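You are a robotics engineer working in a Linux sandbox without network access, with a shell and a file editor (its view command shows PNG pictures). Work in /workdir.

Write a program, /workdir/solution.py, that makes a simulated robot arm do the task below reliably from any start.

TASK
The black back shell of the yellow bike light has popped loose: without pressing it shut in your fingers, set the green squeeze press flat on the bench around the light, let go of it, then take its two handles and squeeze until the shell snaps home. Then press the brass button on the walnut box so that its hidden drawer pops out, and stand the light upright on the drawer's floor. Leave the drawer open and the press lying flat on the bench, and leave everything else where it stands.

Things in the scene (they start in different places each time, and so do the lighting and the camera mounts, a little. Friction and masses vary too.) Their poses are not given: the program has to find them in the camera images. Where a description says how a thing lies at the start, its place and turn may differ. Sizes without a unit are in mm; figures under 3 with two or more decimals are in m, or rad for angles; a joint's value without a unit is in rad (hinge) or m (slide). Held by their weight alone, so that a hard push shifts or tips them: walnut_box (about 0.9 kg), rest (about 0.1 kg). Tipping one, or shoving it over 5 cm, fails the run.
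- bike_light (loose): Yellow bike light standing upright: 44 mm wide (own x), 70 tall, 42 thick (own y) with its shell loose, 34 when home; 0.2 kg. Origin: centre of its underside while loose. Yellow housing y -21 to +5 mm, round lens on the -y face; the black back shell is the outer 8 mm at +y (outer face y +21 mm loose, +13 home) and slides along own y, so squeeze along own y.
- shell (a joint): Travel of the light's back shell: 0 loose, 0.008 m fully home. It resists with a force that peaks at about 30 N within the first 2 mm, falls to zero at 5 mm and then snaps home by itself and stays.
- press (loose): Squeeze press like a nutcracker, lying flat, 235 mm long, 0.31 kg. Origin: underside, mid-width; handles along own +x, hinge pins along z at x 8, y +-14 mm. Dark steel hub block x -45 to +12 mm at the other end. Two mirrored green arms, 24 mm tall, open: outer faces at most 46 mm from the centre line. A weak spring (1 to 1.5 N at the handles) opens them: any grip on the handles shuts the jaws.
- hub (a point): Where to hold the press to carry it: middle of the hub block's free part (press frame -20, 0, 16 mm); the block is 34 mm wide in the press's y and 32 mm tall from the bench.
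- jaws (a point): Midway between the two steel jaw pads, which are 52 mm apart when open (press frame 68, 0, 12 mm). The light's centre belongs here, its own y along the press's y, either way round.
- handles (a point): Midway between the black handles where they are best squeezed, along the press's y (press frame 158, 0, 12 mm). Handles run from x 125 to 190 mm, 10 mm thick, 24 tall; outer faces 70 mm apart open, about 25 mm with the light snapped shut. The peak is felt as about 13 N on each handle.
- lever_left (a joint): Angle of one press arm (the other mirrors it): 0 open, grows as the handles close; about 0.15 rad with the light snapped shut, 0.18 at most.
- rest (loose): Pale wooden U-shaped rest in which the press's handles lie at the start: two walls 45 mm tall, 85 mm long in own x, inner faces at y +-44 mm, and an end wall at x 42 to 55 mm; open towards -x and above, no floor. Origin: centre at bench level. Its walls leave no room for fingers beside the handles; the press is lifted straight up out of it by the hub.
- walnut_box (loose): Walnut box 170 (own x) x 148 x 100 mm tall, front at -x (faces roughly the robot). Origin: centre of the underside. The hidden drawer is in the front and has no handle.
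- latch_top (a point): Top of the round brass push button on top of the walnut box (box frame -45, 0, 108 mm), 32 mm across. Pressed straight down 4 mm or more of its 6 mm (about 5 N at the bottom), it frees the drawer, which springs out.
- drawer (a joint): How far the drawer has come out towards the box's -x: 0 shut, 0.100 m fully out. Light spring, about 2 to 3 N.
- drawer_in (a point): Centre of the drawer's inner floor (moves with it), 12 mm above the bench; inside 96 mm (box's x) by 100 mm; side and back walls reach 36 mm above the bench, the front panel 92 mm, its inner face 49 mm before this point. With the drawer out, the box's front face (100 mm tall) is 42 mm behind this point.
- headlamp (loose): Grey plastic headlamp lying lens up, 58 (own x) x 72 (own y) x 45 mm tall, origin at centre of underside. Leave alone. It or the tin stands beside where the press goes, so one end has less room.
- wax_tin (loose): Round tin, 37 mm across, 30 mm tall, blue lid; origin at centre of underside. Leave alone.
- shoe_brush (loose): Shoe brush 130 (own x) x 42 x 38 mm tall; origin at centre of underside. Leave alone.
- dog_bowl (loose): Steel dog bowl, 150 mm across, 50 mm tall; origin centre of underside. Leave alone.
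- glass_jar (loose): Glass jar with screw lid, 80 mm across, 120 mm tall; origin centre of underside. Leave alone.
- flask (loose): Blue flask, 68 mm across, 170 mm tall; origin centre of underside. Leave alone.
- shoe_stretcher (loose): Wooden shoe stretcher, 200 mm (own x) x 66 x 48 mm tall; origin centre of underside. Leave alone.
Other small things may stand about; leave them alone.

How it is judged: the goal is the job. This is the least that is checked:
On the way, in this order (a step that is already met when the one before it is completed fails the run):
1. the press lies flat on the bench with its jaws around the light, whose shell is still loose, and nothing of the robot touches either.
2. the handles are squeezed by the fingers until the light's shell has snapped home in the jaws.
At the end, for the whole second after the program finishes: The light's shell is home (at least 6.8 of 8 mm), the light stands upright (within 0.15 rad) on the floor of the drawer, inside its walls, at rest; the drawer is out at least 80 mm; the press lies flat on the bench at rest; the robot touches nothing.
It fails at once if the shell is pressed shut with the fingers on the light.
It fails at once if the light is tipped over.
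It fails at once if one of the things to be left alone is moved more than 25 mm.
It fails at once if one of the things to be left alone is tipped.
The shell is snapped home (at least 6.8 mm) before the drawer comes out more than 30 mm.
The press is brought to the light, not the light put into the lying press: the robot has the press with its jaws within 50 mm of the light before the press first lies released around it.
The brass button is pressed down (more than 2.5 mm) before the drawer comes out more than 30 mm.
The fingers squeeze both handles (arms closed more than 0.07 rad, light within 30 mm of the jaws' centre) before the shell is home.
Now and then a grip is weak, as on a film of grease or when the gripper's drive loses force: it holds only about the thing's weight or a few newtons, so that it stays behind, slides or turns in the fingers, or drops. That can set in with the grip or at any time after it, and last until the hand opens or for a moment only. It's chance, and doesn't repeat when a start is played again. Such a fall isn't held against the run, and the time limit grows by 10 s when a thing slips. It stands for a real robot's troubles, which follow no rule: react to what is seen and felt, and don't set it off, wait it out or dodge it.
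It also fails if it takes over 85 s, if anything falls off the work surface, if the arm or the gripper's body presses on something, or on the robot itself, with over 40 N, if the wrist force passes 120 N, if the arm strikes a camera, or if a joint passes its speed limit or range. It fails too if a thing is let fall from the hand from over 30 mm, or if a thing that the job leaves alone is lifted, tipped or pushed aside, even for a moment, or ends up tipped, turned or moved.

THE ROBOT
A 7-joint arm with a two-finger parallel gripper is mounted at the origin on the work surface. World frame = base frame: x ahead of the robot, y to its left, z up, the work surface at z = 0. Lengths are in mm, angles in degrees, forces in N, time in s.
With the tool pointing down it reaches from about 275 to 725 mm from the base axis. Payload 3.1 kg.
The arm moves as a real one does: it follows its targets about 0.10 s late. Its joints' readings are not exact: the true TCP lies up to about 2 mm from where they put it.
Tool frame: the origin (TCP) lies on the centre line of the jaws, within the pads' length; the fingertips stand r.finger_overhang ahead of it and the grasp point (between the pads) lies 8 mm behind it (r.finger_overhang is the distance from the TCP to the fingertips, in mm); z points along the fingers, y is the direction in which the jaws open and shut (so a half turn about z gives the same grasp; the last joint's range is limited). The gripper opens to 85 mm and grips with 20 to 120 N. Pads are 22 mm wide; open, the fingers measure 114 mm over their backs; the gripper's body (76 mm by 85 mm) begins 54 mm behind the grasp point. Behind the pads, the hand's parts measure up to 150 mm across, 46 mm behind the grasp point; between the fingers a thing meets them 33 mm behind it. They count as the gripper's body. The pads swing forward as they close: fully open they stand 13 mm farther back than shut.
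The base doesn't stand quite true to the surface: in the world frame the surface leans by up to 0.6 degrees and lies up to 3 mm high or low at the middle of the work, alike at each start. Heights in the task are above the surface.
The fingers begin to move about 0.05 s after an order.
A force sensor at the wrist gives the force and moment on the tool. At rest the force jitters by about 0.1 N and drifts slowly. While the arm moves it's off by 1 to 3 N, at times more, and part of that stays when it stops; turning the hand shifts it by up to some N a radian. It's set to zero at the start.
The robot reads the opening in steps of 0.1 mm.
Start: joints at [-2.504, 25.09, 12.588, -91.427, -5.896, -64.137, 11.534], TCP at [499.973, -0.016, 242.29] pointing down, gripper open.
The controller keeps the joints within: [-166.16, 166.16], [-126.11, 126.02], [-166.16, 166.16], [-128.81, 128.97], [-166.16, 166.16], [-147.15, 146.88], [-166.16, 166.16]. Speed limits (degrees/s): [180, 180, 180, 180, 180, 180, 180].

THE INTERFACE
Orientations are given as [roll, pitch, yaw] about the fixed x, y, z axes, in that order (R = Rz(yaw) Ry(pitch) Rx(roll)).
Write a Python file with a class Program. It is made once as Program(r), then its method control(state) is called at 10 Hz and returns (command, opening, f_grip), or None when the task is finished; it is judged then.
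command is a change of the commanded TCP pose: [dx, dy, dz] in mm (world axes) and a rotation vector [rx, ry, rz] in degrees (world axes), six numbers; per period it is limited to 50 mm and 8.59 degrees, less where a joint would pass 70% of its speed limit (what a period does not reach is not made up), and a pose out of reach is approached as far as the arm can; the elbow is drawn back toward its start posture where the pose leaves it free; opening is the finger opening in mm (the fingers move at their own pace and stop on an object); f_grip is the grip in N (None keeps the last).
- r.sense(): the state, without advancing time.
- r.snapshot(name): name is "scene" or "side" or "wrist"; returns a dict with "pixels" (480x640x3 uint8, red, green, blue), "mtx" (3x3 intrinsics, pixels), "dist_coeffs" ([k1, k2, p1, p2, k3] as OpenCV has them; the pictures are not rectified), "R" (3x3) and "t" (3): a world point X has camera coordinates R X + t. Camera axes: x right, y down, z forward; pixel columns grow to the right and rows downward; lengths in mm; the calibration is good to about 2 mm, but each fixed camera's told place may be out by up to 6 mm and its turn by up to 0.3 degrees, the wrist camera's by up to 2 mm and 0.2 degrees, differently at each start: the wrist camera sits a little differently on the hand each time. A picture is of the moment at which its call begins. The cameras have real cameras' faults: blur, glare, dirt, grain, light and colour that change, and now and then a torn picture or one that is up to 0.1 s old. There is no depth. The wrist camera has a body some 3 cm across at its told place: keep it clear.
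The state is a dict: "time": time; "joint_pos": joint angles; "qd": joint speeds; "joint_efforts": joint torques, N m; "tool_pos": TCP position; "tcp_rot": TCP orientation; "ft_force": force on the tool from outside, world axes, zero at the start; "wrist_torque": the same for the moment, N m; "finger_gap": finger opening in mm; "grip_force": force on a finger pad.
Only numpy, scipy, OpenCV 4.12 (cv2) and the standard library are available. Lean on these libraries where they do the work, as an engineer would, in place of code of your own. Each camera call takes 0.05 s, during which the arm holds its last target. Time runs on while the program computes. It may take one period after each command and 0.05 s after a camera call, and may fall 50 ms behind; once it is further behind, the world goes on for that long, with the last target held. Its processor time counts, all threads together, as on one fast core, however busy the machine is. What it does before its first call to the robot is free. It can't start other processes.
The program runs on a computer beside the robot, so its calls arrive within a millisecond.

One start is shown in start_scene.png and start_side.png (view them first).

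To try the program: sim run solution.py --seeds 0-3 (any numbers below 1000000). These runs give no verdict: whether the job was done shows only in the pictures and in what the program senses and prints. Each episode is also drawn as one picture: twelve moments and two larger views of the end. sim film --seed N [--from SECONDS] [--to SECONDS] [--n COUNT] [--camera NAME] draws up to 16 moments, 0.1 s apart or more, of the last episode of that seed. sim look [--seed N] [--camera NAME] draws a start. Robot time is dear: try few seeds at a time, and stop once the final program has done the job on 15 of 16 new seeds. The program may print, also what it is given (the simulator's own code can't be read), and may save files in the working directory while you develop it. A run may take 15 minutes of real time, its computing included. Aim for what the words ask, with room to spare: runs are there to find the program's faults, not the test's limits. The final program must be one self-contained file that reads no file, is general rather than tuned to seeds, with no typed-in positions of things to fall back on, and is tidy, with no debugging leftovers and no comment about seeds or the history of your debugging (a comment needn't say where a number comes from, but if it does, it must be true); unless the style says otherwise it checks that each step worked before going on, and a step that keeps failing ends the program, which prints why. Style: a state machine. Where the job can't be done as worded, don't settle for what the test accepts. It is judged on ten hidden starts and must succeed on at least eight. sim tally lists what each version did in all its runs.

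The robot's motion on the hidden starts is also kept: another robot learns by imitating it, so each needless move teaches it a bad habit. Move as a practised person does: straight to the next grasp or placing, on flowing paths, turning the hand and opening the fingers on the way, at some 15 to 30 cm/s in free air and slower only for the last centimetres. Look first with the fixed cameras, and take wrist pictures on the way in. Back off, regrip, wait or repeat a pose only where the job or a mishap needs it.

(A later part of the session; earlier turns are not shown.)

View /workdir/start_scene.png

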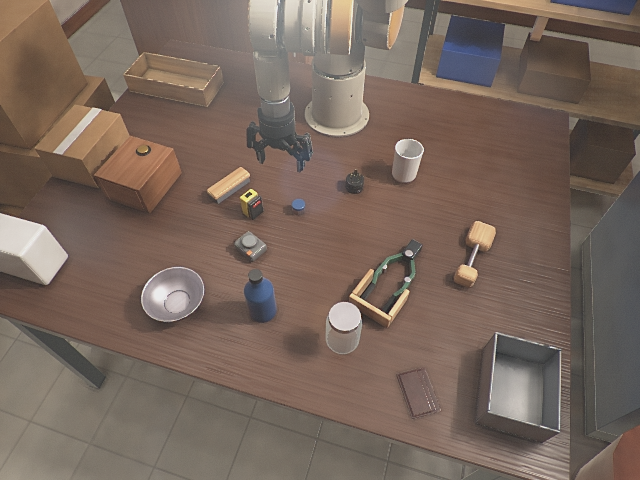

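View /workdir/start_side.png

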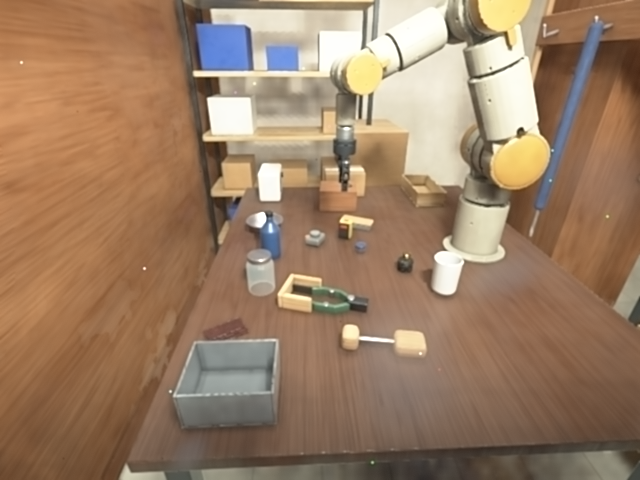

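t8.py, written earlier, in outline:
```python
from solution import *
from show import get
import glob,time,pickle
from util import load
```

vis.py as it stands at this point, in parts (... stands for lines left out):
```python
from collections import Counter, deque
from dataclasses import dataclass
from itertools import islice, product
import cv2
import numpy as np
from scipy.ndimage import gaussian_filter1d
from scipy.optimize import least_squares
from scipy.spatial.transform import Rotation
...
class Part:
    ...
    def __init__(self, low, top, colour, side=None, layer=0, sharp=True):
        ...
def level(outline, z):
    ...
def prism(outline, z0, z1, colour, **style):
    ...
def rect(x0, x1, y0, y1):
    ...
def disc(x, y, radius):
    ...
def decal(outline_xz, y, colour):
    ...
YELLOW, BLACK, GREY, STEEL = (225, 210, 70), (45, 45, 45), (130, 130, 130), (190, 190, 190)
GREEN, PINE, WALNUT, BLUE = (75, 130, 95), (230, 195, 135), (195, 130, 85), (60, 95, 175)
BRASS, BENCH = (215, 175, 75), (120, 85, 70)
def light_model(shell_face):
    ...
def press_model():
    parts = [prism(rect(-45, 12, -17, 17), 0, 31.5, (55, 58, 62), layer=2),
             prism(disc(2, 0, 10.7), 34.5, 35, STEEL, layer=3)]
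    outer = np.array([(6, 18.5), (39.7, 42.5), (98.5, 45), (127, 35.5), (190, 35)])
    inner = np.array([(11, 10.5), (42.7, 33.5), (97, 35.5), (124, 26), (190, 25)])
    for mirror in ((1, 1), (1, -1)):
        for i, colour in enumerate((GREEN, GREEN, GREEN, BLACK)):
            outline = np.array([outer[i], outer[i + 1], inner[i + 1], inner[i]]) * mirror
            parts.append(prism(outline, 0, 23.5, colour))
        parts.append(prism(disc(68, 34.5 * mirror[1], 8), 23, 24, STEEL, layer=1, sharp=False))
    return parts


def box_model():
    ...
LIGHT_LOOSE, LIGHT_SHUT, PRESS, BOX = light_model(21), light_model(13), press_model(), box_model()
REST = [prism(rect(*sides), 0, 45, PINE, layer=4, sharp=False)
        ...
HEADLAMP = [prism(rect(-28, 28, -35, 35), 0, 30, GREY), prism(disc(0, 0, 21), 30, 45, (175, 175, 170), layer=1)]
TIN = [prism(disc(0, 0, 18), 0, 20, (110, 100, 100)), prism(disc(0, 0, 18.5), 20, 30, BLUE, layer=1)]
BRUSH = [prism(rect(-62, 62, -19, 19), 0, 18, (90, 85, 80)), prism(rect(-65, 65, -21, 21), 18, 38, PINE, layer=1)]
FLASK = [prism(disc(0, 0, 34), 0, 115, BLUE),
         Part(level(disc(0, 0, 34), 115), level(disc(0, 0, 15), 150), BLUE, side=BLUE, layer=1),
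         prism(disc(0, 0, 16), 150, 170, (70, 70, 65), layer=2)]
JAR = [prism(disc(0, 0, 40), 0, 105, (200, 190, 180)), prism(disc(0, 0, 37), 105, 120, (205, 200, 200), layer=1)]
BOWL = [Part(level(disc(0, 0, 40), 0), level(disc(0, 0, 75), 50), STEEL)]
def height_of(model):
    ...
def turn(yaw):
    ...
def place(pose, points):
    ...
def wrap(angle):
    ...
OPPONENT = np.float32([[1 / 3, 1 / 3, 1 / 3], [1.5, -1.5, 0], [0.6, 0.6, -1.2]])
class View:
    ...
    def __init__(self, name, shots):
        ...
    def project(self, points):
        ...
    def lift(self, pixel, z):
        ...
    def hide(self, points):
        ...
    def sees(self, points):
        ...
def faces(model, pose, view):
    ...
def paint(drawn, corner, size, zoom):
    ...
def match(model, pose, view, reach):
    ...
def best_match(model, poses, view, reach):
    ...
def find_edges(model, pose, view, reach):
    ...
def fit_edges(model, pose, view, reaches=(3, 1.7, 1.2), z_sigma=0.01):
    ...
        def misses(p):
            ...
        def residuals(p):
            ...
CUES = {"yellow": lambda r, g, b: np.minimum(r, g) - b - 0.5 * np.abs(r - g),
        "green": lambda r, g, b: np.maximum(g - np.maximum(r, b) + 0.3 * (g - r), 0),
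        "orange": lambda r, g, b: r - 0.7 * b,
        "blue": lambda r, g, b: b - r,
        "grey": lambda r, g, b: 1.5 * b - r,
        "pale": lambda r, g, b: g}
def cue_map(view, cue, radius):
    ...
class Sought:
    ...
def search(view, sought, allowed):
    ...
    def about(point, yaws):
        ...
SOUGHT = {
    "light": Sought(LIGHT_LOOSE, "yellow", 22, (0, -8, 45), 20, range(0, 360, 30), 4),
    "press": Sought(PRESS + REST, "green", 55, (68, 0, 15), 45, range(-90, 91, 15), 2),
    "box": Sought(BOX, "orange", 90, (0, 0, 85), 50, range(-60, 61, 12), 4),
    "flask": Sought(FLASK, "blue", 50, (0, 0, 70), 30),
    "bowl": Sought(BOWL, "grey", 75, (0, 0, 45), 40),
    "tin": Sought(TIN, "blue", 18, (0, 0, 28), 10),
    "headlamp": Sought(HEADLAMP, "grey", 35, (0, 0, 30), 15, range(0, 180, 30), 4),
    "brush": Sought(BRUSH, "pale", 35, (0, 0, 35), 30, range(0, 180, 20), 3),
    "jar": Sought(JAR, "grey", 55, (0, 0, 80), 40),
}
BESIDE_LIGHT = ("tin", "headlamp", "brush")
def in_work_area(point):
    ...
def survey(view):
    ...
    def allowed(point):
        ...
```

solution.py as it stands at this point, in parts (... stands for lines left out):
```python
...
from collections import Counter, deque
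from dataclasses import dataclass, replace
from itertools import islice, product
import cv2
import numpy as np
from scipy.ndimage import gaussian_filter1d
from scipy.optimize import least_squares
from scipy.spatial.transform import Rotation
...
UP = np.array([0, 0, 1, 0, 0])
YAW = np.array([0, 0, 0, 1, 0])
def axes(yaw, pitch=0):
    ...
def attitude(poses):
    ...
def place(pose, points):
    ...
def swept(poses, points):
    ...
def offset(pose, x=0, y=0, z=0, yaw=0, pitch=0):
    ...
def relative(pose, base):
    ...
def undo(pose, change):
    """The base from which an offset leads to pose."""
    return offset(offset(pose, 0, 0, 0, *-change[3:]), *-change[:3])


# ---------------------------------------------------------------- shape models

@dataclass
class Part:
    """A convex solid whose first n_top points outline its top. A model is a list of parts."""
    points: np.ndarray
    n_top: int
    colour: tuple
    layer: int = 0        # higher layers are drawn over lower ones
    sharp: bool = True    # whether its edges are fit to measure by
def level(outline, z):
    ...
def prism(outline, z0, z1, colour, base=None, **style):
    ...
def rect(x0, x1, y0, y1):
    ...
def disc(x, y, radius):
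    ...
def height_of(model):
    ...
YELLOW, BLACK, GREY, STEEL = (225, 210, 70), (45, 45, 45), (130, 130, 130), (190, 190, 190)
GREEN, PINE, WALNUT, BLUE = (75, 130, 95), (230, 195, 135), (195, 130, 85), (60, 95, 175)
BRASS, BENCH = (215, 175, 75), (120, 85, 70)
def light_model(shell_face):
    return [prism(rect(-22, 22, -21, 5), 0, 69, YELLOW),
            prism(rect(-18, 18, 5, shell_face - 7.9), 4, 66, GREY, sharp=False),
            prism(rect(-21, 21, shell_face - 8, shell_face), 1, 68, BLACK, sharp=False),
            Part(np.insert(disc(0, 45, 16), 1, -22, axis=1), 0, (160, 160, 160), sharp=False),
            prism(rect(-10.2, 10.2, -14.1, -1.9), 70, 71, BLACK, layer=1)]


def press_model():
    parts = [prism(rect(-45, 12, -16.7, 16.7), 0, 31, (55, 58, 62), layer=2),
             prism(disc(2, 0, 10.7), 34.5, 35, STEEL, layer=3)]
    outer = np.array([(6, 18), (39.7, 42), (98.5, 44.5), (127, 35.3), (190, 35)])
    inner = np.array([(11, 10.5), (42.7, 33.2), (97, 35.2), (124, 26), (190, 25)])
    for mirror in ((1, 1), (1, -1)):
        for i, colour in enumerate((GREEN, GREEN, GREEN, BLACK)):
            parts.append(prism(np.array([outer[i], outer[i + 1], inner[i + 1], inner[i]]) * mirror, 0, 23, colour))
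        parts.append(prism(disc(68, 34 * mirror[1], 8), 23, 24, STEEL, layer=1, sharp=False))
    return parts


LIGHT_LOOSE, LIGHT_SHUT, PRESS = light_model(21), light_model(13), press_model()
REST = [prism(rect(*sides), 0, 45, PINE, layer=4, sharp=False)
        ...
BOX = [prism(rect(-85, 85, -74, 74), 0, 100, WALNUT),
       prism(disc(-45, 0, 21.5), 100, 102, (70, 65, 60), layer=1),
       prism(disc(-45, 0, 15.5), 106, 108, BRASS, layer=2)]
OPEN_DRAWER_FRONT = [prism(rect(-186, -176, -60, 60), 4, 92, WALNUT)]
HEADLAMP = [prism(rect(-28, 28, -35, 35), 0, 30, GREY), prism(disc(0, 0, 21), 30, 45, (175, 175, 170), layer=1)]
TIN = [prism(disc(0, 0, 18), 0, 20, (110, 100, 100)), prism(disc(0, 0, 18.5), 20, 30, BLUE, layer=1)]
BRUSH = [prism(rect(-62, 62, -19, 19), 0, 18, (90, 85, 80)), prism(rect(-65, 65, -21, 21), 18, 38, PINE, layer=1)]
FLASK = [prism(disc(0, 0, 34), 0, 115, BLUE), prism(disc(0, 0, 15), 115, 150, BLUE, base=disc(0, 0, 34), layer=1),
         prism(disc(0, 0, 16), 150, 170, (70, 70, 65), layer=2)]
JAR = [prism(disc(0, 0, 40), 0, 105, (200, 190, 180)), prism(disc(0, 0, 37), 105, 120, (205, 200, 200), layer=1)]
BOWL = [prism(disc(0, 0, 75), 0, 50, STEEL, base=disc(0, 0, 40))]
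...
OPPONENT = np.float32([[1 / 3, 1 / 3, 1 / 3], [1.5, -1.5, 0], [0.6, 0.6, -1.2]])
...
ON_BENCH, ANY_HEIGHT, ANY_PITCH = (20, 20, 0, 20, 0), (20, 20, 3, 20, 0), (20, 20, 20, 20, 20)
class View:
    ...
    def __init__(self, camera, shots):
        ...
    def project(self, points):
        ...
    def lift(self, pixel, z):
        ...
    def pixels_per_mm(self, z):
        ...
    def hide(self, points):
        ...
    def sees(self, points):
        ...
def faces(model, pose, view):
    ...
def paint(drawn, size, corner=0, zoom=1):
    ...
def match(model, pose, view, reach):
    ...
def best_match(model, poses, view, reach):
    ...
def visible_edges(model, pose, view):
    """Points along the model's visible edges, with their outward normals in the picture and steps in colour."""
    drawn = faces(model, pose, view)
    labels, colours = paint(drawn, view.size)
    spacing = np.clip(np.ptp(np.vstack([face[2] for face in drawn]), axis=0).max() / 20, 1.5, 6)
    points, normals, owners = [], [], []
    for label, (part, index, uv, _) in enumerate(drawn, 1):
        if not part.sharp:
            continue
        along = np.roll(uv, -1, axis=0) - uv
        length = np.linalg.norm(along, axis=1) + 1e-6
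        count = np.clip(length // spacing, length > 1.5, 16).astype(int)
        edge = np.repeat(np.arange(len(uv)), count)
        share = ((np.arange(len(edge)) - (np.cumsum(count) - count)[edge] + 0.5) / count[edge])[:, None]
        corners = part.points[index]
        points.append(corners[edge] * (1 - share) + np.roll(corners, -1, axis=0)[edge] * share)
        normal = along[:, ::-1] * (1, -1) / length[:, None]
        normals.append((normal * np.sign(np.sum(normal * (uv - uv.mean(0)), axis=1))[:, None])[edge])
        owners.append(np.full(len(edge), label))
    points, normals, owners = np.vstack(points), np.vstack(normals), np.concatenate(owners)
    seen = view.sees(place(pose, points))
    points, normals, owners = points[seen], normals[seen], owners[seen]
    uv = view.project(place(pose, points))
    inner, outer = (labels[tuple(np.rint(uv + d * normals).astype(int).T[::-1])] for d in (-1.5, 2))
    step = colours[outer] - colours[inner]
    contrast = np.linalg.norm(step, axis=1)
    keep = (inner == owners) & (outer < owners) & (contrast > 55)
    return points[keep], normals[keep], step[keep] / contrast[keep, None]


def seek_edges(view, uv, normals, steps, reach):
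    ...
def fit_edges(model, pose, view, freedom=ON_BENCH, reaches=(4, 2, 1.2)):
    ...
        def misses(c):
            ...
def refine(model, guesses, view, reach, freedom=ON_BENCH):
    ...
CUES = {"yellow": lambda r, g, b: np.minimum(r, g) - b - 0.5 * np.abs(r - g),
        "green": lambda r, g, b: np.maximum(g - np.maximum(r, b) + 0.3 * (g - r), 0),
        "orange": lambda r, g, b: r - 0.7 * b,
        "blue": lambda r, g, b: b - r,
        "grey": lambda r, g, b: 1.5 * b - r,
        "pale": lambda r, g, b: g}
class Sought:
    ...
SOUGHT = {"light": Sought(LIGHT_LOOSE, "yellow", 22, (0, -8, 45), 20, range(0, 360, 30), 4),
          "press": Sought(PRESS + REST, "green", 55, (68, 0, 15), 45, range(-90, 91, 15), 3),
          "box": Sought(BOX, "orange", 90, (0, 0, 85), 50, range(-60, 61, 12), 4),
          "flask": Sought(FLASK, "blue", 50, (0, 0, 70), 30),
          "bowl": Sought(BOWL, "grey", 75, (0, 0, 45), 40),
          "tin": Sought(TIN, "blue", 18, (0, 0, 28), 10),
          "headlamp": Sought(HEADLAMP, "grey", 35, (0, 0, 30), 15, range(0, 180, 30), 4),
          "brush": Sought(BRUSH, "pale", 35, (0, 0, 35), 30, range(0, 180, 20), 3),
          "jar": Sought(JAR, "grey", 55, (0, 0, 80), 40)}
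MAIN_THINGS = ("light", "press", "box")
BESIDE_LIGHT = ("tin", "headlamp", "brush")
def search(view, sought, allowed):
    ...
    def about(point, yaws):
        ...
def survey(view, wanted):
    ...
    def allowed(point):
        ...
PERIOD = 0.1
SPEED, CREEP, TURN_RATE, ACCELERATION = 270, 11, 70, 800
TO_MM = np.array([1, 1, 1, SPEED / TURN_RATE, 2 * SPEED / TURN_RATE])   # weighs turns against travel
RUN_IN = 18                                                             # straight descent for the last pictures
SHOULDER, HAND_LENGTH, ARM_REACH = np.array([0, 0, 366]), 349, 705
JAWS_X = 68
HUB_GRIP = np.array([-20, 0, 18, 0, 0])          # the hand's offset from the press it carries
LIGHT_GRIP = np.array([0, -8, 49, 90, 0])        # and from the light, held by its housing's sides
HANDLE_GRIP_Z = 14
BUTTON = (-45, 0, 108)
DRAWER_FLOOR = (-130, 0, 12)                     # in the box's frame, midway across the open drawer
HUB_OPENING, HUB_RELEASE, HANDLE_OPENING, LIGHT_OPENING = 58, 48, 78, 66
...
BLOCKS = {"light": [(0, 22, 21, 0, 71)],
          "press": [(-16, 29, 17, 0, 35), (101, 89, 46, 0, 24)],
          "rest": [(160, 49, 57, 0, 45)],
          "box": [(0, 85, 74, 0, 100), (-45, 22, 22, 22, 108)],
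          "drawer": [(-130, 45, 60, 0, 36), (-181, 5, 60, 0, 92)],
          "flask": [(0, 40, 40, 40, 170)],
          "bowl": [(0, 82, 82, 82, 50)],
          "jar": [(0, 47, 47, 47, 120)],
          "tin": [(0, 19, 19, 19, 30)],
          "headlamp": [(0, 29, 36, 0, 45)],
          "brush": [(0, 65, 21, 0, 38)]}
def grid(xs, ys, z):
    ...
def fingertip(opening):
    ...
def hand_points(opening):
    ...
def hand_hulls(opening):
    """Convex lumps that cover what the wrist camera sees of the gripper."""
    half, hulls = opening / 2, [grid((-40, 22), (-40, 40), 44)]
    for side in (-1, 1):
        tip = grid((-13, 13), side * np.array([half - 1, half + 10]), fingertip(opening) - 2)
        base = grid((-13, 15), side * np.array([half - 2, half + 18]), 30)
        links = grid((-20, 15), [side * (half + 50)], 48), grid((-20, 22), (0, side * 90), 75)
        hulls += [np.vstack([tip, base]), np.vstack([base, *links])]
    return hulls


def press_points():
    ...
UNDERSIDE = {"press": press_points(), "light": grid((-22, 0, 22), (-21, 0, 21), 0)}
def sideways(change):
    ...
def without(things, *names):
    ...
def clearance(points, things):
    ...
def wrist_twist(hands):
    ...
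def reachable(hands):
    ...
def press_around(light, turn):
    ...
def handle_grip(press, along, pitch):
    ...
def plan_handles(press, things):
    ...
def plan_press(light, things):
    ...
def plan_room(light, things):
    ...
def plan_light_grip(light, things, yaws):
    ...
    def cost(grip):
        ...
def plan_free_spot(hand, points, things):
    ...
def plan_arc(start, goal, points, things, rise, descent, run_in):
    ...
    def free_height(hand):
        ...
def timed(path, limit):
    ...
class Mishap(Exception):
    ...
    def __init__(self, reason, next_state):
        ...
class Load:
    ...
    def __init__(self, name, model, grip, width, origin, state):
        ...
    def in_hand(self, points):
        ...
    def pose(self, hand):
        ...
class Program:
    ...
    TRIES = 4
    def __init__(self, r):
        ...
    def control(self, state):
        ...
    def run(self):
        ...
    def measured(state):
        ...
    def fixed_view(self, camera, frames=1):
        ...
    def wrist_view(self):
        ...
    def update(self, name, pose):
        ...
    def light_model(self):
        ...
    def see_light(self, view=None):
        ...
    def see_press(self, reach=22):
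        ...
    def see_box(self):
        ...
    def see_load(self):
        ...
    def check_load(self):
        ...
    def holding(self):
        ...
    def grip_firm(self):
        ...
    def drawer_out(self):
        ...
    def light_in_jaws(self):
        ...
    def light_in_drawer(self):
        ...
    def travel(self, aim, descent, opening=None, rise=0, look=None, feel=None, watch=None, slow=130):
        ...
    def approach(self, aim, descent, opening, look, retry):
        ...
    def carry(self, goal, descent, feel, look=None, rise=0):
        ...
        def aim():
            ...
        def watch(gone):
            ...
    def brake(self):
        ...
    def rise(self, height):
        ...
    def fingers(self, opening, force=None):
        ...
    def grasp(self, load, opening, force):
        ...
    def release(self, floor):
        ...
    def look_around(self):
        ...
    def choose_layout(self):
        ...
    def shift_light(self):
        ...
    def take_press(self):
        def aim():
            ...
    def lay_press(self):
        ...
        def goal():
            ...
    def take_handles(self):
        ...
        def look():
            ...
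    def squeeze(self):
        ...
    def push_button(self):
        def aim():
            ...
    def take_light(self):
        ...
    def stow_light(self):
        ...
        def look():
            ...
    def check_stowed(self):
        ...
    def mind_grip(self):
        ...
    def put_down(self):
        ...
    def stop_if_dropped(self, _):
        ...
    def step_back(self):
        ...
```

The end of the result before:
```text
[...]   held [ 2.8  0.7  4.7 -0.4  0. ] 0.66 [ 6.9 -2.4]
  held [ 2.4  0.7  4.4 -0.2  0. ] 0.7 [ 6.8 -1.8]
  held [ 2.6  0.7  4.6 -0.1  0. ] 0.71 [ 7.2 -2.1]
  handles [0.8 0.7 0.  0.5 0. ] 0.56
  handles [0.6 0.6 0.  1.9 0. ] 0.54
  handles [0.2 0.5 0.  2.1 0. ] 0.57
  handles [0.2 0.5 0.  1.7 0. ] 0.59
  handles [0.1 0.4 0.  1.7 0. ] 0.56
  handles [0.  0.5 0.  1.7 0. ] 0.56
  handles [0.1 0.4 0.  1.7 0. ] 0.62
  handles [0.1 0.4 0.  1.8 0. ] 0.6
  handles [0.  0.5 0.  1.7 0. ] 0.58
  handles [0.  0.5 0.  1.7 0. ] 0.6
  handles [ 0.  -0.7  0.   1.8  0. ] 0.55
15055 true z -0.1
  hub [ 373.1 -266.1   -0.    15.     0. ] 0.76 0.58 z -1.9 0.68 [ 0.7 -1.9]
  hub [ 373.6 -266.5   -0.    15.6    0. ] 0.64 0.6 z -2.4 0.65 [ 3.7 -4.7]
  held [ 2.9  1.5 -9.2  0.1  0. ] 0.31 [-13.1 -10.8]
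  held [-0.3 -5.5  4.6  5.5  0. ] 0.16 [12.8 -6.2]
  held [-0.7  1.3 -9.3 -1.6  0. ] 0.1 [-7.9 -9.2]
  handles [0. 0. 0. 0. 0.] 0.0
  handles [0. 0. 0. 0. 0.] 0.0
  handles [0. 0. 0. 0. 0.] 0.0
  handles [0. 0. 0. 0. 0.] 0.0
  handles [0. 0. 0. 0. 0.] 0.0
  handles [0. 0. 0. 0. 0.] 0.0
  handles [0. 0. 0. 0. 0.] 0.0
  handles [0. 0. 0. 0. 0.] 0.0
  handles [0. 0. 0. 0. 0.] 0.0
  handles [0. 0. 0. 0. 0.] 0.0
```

```bash
cd /workdir; cat > t9.py <<'E'
from t8 import *
ims=[]
def ov(M,p,v):
    im=v.pixels[:,:,::-1].copy(); im[v.valid==0]//=2
    pts,n,st=visible_edges(M,p,v); uv=v.project(place(p,pts)); f,ok=seek_edges(v,uv,n,st,6)
    for a,b,o in zip(uv,f,ok):
        good=o and np.linalg.norm(a-b)<2
        cv2.circle(im,tuple(np.rint(a).astype(int)),1,(0,255,0) if good else (0,0,255),-1)
        if o and not good: cv2.circle(im,tuple(np.rint(b).astype(int)),1,(255,0,0),-1)
    return im
if __name__=='__main__':
  for k in ('15014.88','15046','15000','15014.05'):
    rows,pics,th=get(k); F=survey(View('scene',pics[:3]),SOUGHT); W=[p for p in pics if p['name']=='wrist']
    v,h=wv(W[1]); sc,p=best_match(PRESS,[F['press']],v,22); p,q=fit_edges(PRESS,p,v,ANY_HEIGHT); ims.append(ov(PRESS,p,v))
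    P=[p for p in W if 15<p['st']['finger_gap']<35][-1]; v,h=wv(P); M=Load('press',PRESS,HUB_GRIP,33,h,'').model; p,q=fit_edges(M,h,v,ANY_HEIGHT); ims.append(ov(M,p,v))
    P=[p for p in W if 42<p['st']['finger_gap']<45]
    if not P: P=[p for p in get('15032')[1] if p['name']=='wrist' and 42<p['st']['finger_gap']<45]
    v,h=wv(P[0]); M=Load('light',LIGHT_SHUT,LIGHT_GRIP-180*YAW,44,h,'').model; ims.append(ov(M,h,v))
  cv2.imwrite('pics/a.png',np.vstack([np.hstack(ims[i:i+3]) for i in range(0,12,3)]))
E
python3 t9.py
```

View /workdir/pics/a.png

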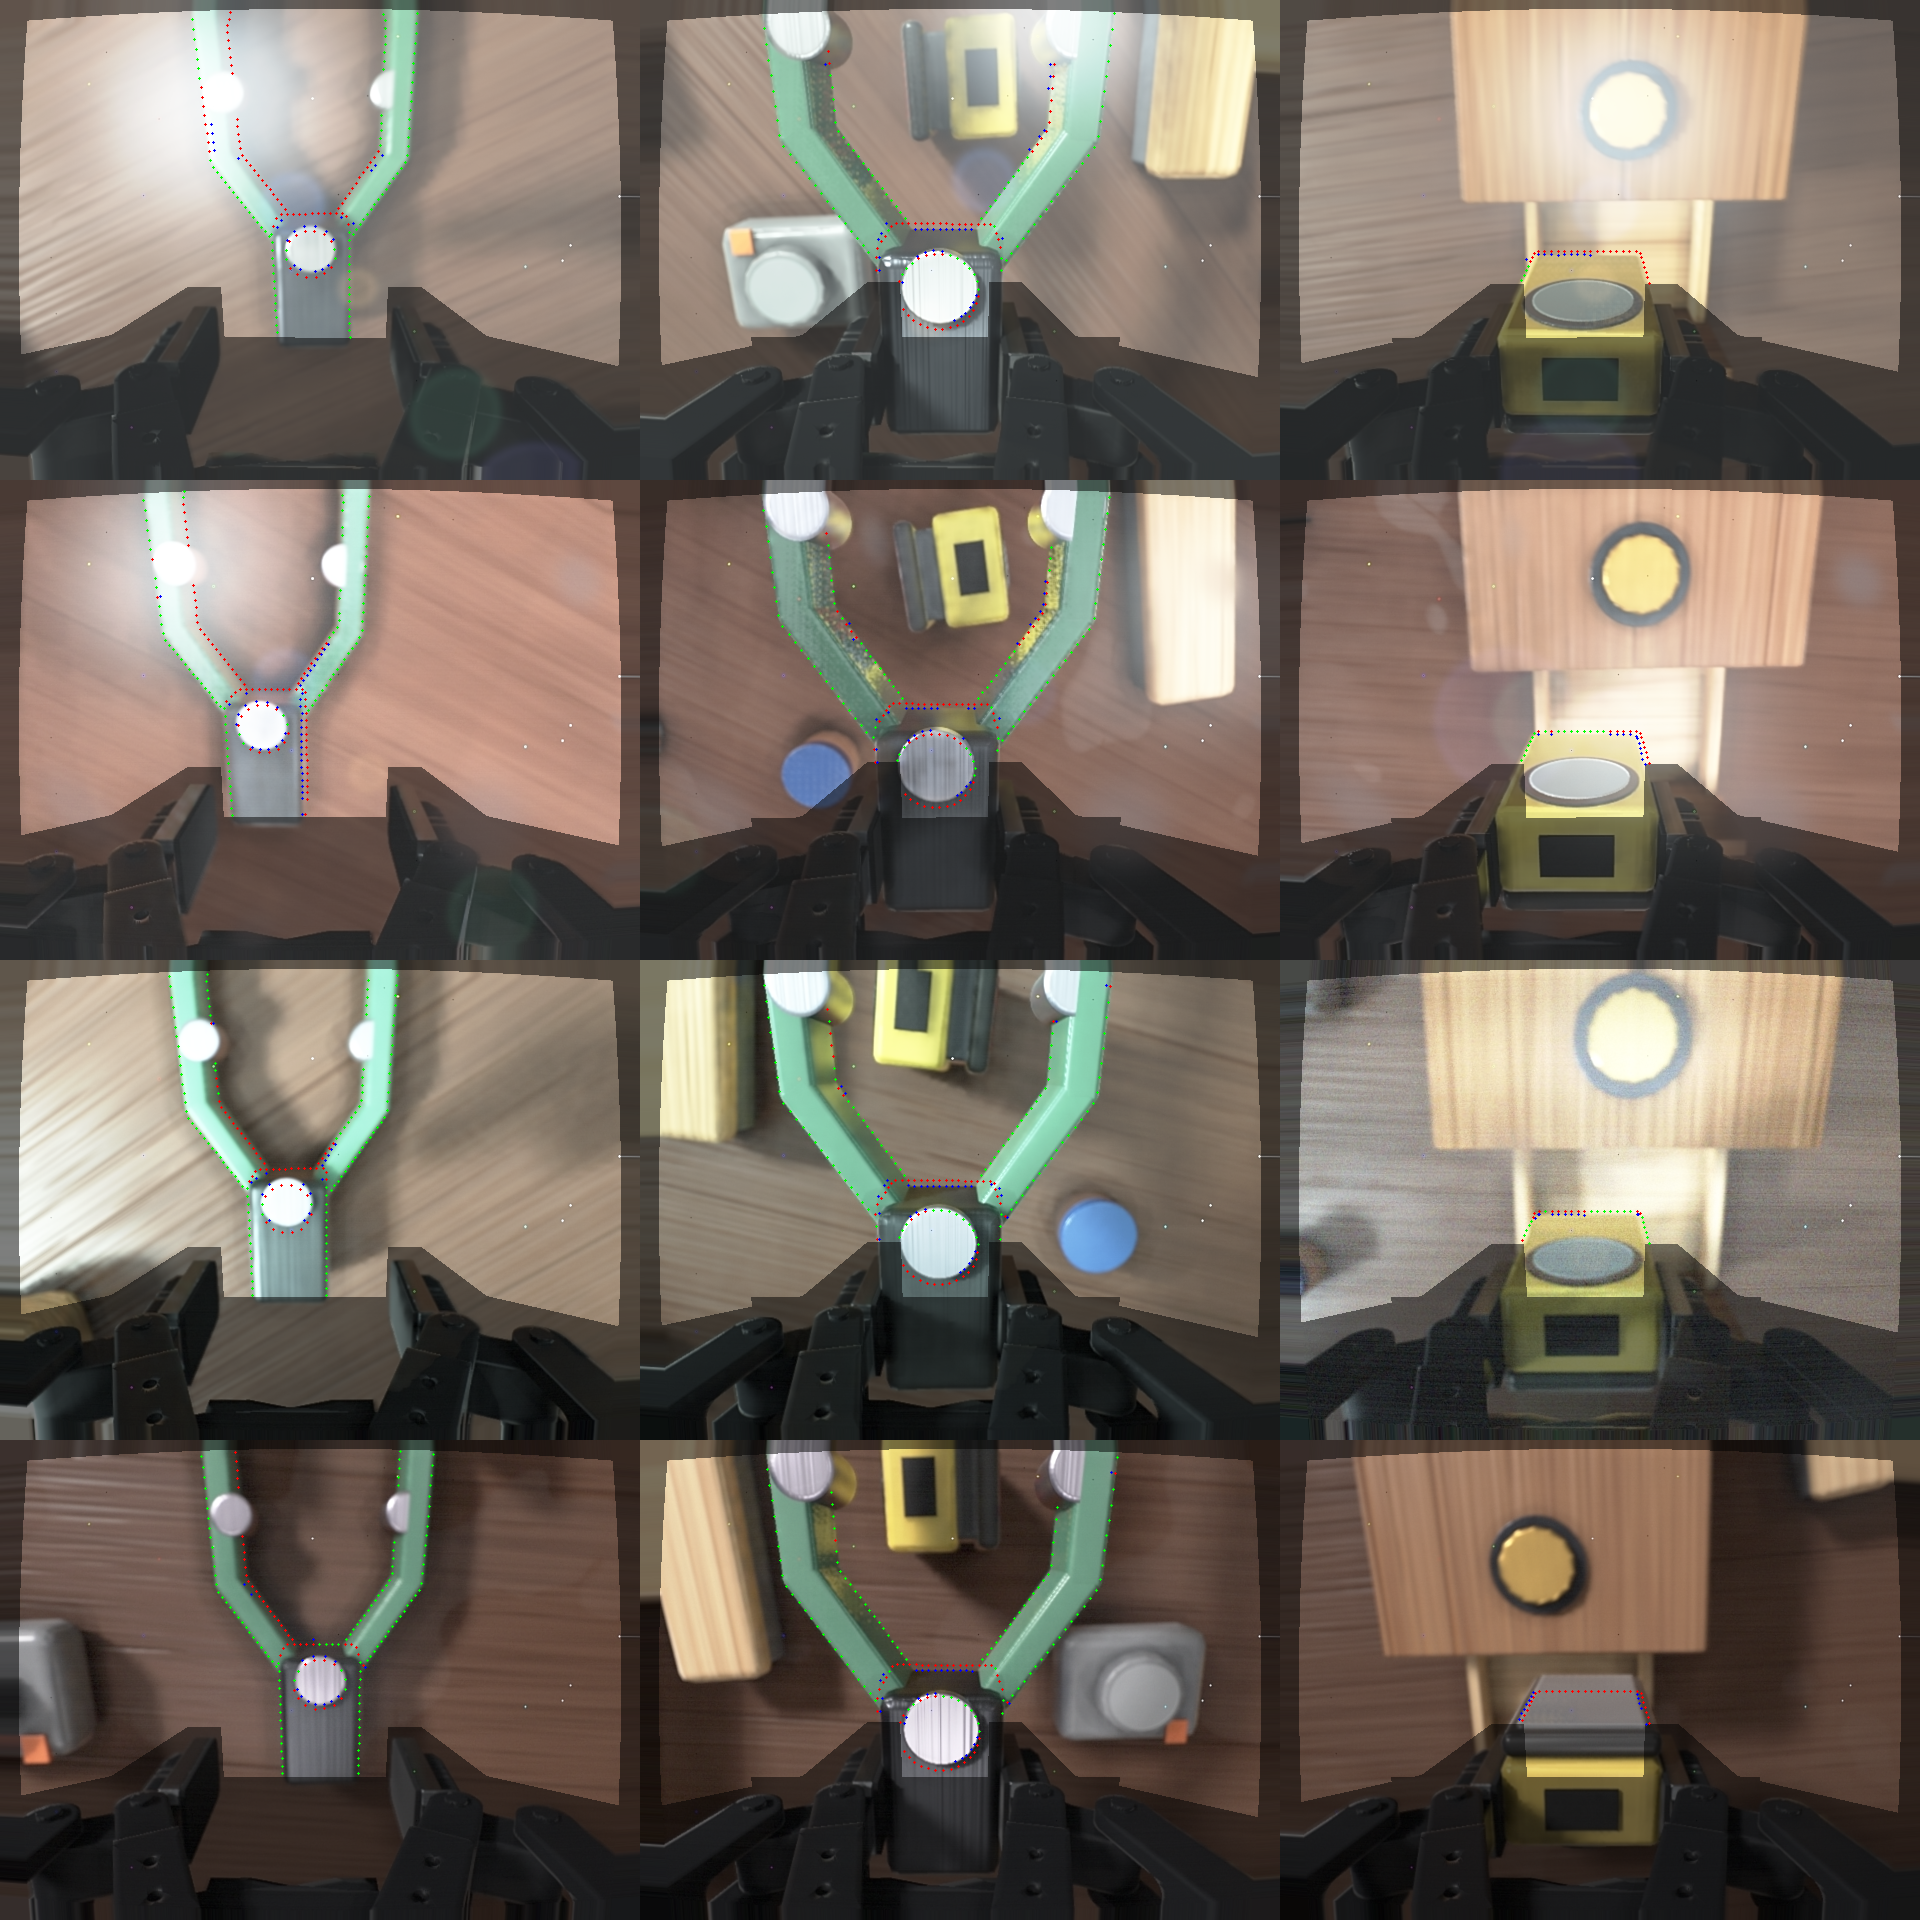

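```bash
cd /workdir; cat > ed.py <<'E'
s=open('/workdir/solution.py').read()
def rep(a,b,n=None):
    global s
    assert a in s,a
    s=s.replace(a,b) if n is None else s.replace(a,b,n)
def save(): open('/workdir/solution.py','w').write(s)
E
python3 - <<'E'
from ed import *
rep('    sharp: bool = True    # whether its edges are fit to measure by','    edges: str = "all"    # which of its edges are fit to measure by: "all", "top" or "none"')
rep('sharp=False','edges="none"')
rep('(55, 58, 62), layer=2)','(55, 58, 62), layer=2, edges="top")')
rep('prism(disc(2, 0, 10.7), 34.5, 35, STEEL, layer=3)','prism(disc(2.6, 0, 10.5), 34.5, 35, STEEL, layer=3, edges="top")')
rep('''            parts.append(prism(np.array([outer[i], outer[i + 1], inner[i + 1], inner[i]]) * mirror, 0, 23, colour))''','''            outline = np.array([outer[i], outer[i + 1], inner[i + 1], inner[i]]) * mirror
            parts.append(prism(outline, 0, 23, colour, edges="top"))''')
rep('''        if not part.sharp:
''','''        if part.edges == "none" or (part.edges == "top" and index.max() >= part.n_top):
''')
rep('[grid((-40, 22), (-40, 40), 44)]','[grid((-40, -5), (-40, 40), 44)]')
rep('''        tip = grid((-13, 13), side * np.array([half - 1, half + 10]), fingertip(opening) - 2)
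        base = grid((-13, 15), side * np.array([half - 2, half + 18]), 30)
        links = grid((-20, 15), [side * (half + 50)], 48), grid((-20, 22), (0, side * 90), 75)
''','''        tip = grid((-13, 13), side * np.array([half, half + 11]), fingertip(opening) - 2)
        base = grid((-13, 15), side * np.array([half, half + 19]), 27)
        links = grid((-20, 17), [side * (half + 50)], 42), grid((-20, 17), (side * (half - 3), side * 90), 65)
''')
save()
E
python3 t9.py; OMP_NUM_THREADS=1 python3 t8.py | grep -v handles;  OMP_NUM_THREADS=1 python3 t8.py | grep handles | awk '{print $NF}' | xargs
```

View /workdir/pics/a.png

```text
14928 true z 0.3
  hub [ 343.4 -368.8    0.   -25.8    0. ] 0.78 0.8 z 0.9 0.9 [ 2.5 -1.3]
  hub [ 343.  -368.9    0.   -25.3    0. ] 0.73 0.84 z -0.1 0.82 [-2.   1.7]
  held [ 1.9  2.3  4.  -0.1  0. ] 0.93 [3.7 0.6]
  held [1.9 2.1 4.3 0.1 0. ] 0.91 [4.1 0.8]
  held [1.3 2.  3.2 0.1 0. ] 0.96 [3.  0.3]
  light [(array([-1.4,  1.8, -0.5,  1.3,  0. ]), np.float64(0.74)), (array([-1.8,  2. , -0.8,  3. ,  0. ]), np.float64(0.57))]
15014.88 true z -2.7
  hub [383.8 315.8   0.  -23.9   0. ] 0.6 0.64 z -6.4 0.74 [-6.6  0.1]
  hub [384.2 316.6   0.  -23.7   0. ] 0.5 0.69 z -4.7 0.91 [-6.5  1.5]
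  hub [384.2 316.6   0.  -24.2   0. ] 0.53 0.75 z -4.4 0.89 [-4.9  0.9]
  held [ 2.2  0.6  5.7 -0.3  0. ] 0.91 [6.  0.8]
  held [ 1.9  0.3  5.2 -0.1  0. ] 0.88 [5.3 0. ]
  held [ 1.8  0.2  5.2 -0.   0. ] 0.9 [5.2 0. ]
  held [1.9 0.3 5.3 0.  0. ] 0.94 [5.4 0. ]
  light [(array([-0.6,  0.4,  2.7, -1.1,  0. ]), np.float64(1.0)), (array([-0.8,  0.4,  2.6, -0.7,  0. ]), np.float64(0.81))]
15014.22 true z 0.0
  hub [ 434.7 -305.8    0.   -19.8    0. ] 0.8 0.8 z 0.2 0.78 [ 1.4 -1.3]
  hub [ 433.6 -305.3    0.   -19.2    0. ] 0.73 0.69 z -0.3 0.69 [-2.2  1.9]
  held [ 1.2  0.9  6.3 -0.   0. ] 0.88 [5.5 1. ]
  held [1.  0.1 5.8 0.8 0. ] 0.95 [5.4 0.8]
  held [0.8 0.2 5.4 0.7 0. ] 0.95 [5.  0.8]
  light [(array([0.3, 0.2, 2.1, 0.1, 0. ]), np.float64(1.0)), (array([0.3, 0.3, 1.9, 0.7, 0. ]), np.float64(0.71))]
15014.05 true z -0.0
  hub [ 457.4 -282.4    0.     3.5    0. ] 0.75 0.82 z -1.4 0.84 [-1.1 -0.2]
  hub [ 457.2 -283.5    0.     5.1    0. ] 0.71 0.75 z -2.7 0.92 [-3.4  0.5]
  held [ 1.6  0.5  5.3 -0.6  0. ] 0.83 [5.1 0.7]
  held [ 1.6  0.4  5.6 -0.5  0. ] 0.85 [5.3 0.9]
  held [ 1.4  0.4  5.2 -0.6  0. ] 0.88 [4.8 0.6]
  held [ 1.2  0.1  4.9 -0.5  0. ] 0.93 [4.6 0.5]
  light [(array([ 0.8, -0.2,  0.4,  0.5,  0. ]), np.float64(0.91)), (array([ 4.1, -0.9,  5.6, -0.6,  0. ]), np.float64(0.7))]
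15032 true z -2.5
  hub [402.3 266.6   0.    4.3   0. ] 0.7 0.65 z -5.1 0.85 [-4.2 -1. ]
  hub [402.4 266.7   0.    3.5   0. ] 0.73 0.81 z -2.6 0.87 [-2.8  0.2]
  held [ 4.3 -0.5  5.5  0.5  0. ] 0.88 [5.3 0.9]
  held [ 4.8 -0.4  6.3 -0.6  0. ] 0.84 [5.8 0.6]
  held [ 3.9 -0.4  5.   0.   0. ] 0.9 [5.  0.2]
  held [ 3.8 -0.4  4.9  0.   0. ] 0.9 [4.8 0.3]
  light [(array([-0.7, -0.2,  1.1,  0.5,  0. ]), np.float64(1.0)), (array([-0.8, -0. ,  1.1,  0.6,  0. ]), np.float64(1.0))]
15046 true z -2.9
  hub [417.6 372.1   0.   27.8   0. ] 0.57 0.71 z -6.9 0.88 [-5.7 -1.6]
  hub [417.1 371.8   0.   27.9   0. ] 0.67 0.83 z -3.1 0.88 [-4.2  0.9]
  hub [416.8 373.1   0.   26.    0. ] 0.63 0.69 z -3.7 0.89 [-5.3  1.5]
  held [ 2.8  1.2  4.8 -0.   0. ] 0.87 [4.6 0.8]
  held [ 2.   1.5  4.1 -0.5  0. ] 0.9 [4.3 0.6]
  held [ 1.9  1.5  3.9 -0.4  0. ] 0.93 [3.8 0.2]
  light [(array([-0.3,  1.3,  1.7, -0.1,  0. ]), np.float64(1.0)), (array([-1. ,  1.3,  0.5, -0. ,  0. ]), np.float64(0.99))]
15049 true z 0.2
  hub [ 351.3 -351.6    0.   -18.9    0. ] 0.49 0.71 z 1.3 0.74 [ 2.  -0.7]
  hub [ 350.9 -351.     0.   -18.8    0. ] 0.44 0.71 z 0.9 0.69 [ 1.  -0.1]
  held [ 0.5  0.2  2.3 -1.1  0. ] 0.79 [3.8 1.1]
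  held [ 0.3 -0.2  2.1 -0.7  0. ] 0.8 [3.6 1.4]
  held [ 0.3 -0.2  2.2 -0.6  0. ] 0.86 [2.9 0.9]
  held [ 0.3 -0.1  2.2 -0.7  0. ] 0.89 [2.8 0.8]
  light [(array([ 0.3, -0.4, -0.5, -0.2,  0. ]), np.float64(0.95)), (array([ 0.6, -0.5,  0.2,  0.2,  0. ]), np.float64(0.96))]
15000 true z -2.8
  hub [506.5 329.6   0.  -30.    0. ] 0.6 0.58 z -7.8 0.76 [-6.9 -1.4]
  hub [507.4 330.4   0.  -32.9   0. ] 0.63 0.57 z -5.5 0.79 [-8.   2.1]
  held [3.  0.4 5.  0.3 0. ] 0.92 [4.5 1. ]
  held [ 2.5  0.6  4.3 -0.2  0. ] 0.85 [ 4.3 -0.1]
  held [ 2.6  0.6  4.4 -0.1  0. ] 0.85 [4.4 0. ]
  held [2.6 0.4 4.4 0.1 0. ] 0.89 [4.4 0.1]
15055 true z -0.1
  hub [ 373.4 -265.4   -0.    14.2    0. ] 0.77 0.65 z -2.7 0.81 [-4.9  1.6]
  hub [ 374.2 -266.3   -0.    15.4    0. ] 0.64 0.86 z -2.2 0.95 [-2.9  0.7]
  held [  0.9   4.3  -5.3 -14.8   0. ] 0.16 [-19.9   6.6]
  held [-0.2 -3.8  4.5  4.3  0. ] 0.22 [12.1 -5.7]
  held [ -4.5   3.4 -17.4  -1.2   0. ] 0.22 [-16.8 -11.7]
0.8 0.86 0.81 0.6 0.72 0.81 0.87 0.93 0.79 0.9 0.86 0.82 0.78 0.79 0.93 0.87 0.92 0.86 0.91 0.89 0.86 0.84 0.84 0.75 0.73 0.69 0.66 0.58 0.62 0.58 0.62 0.64 0.6 0.63 0.0 0.0 0.0 0.0 0.0 0.0 0.0 0.0 0.0 0.0
```

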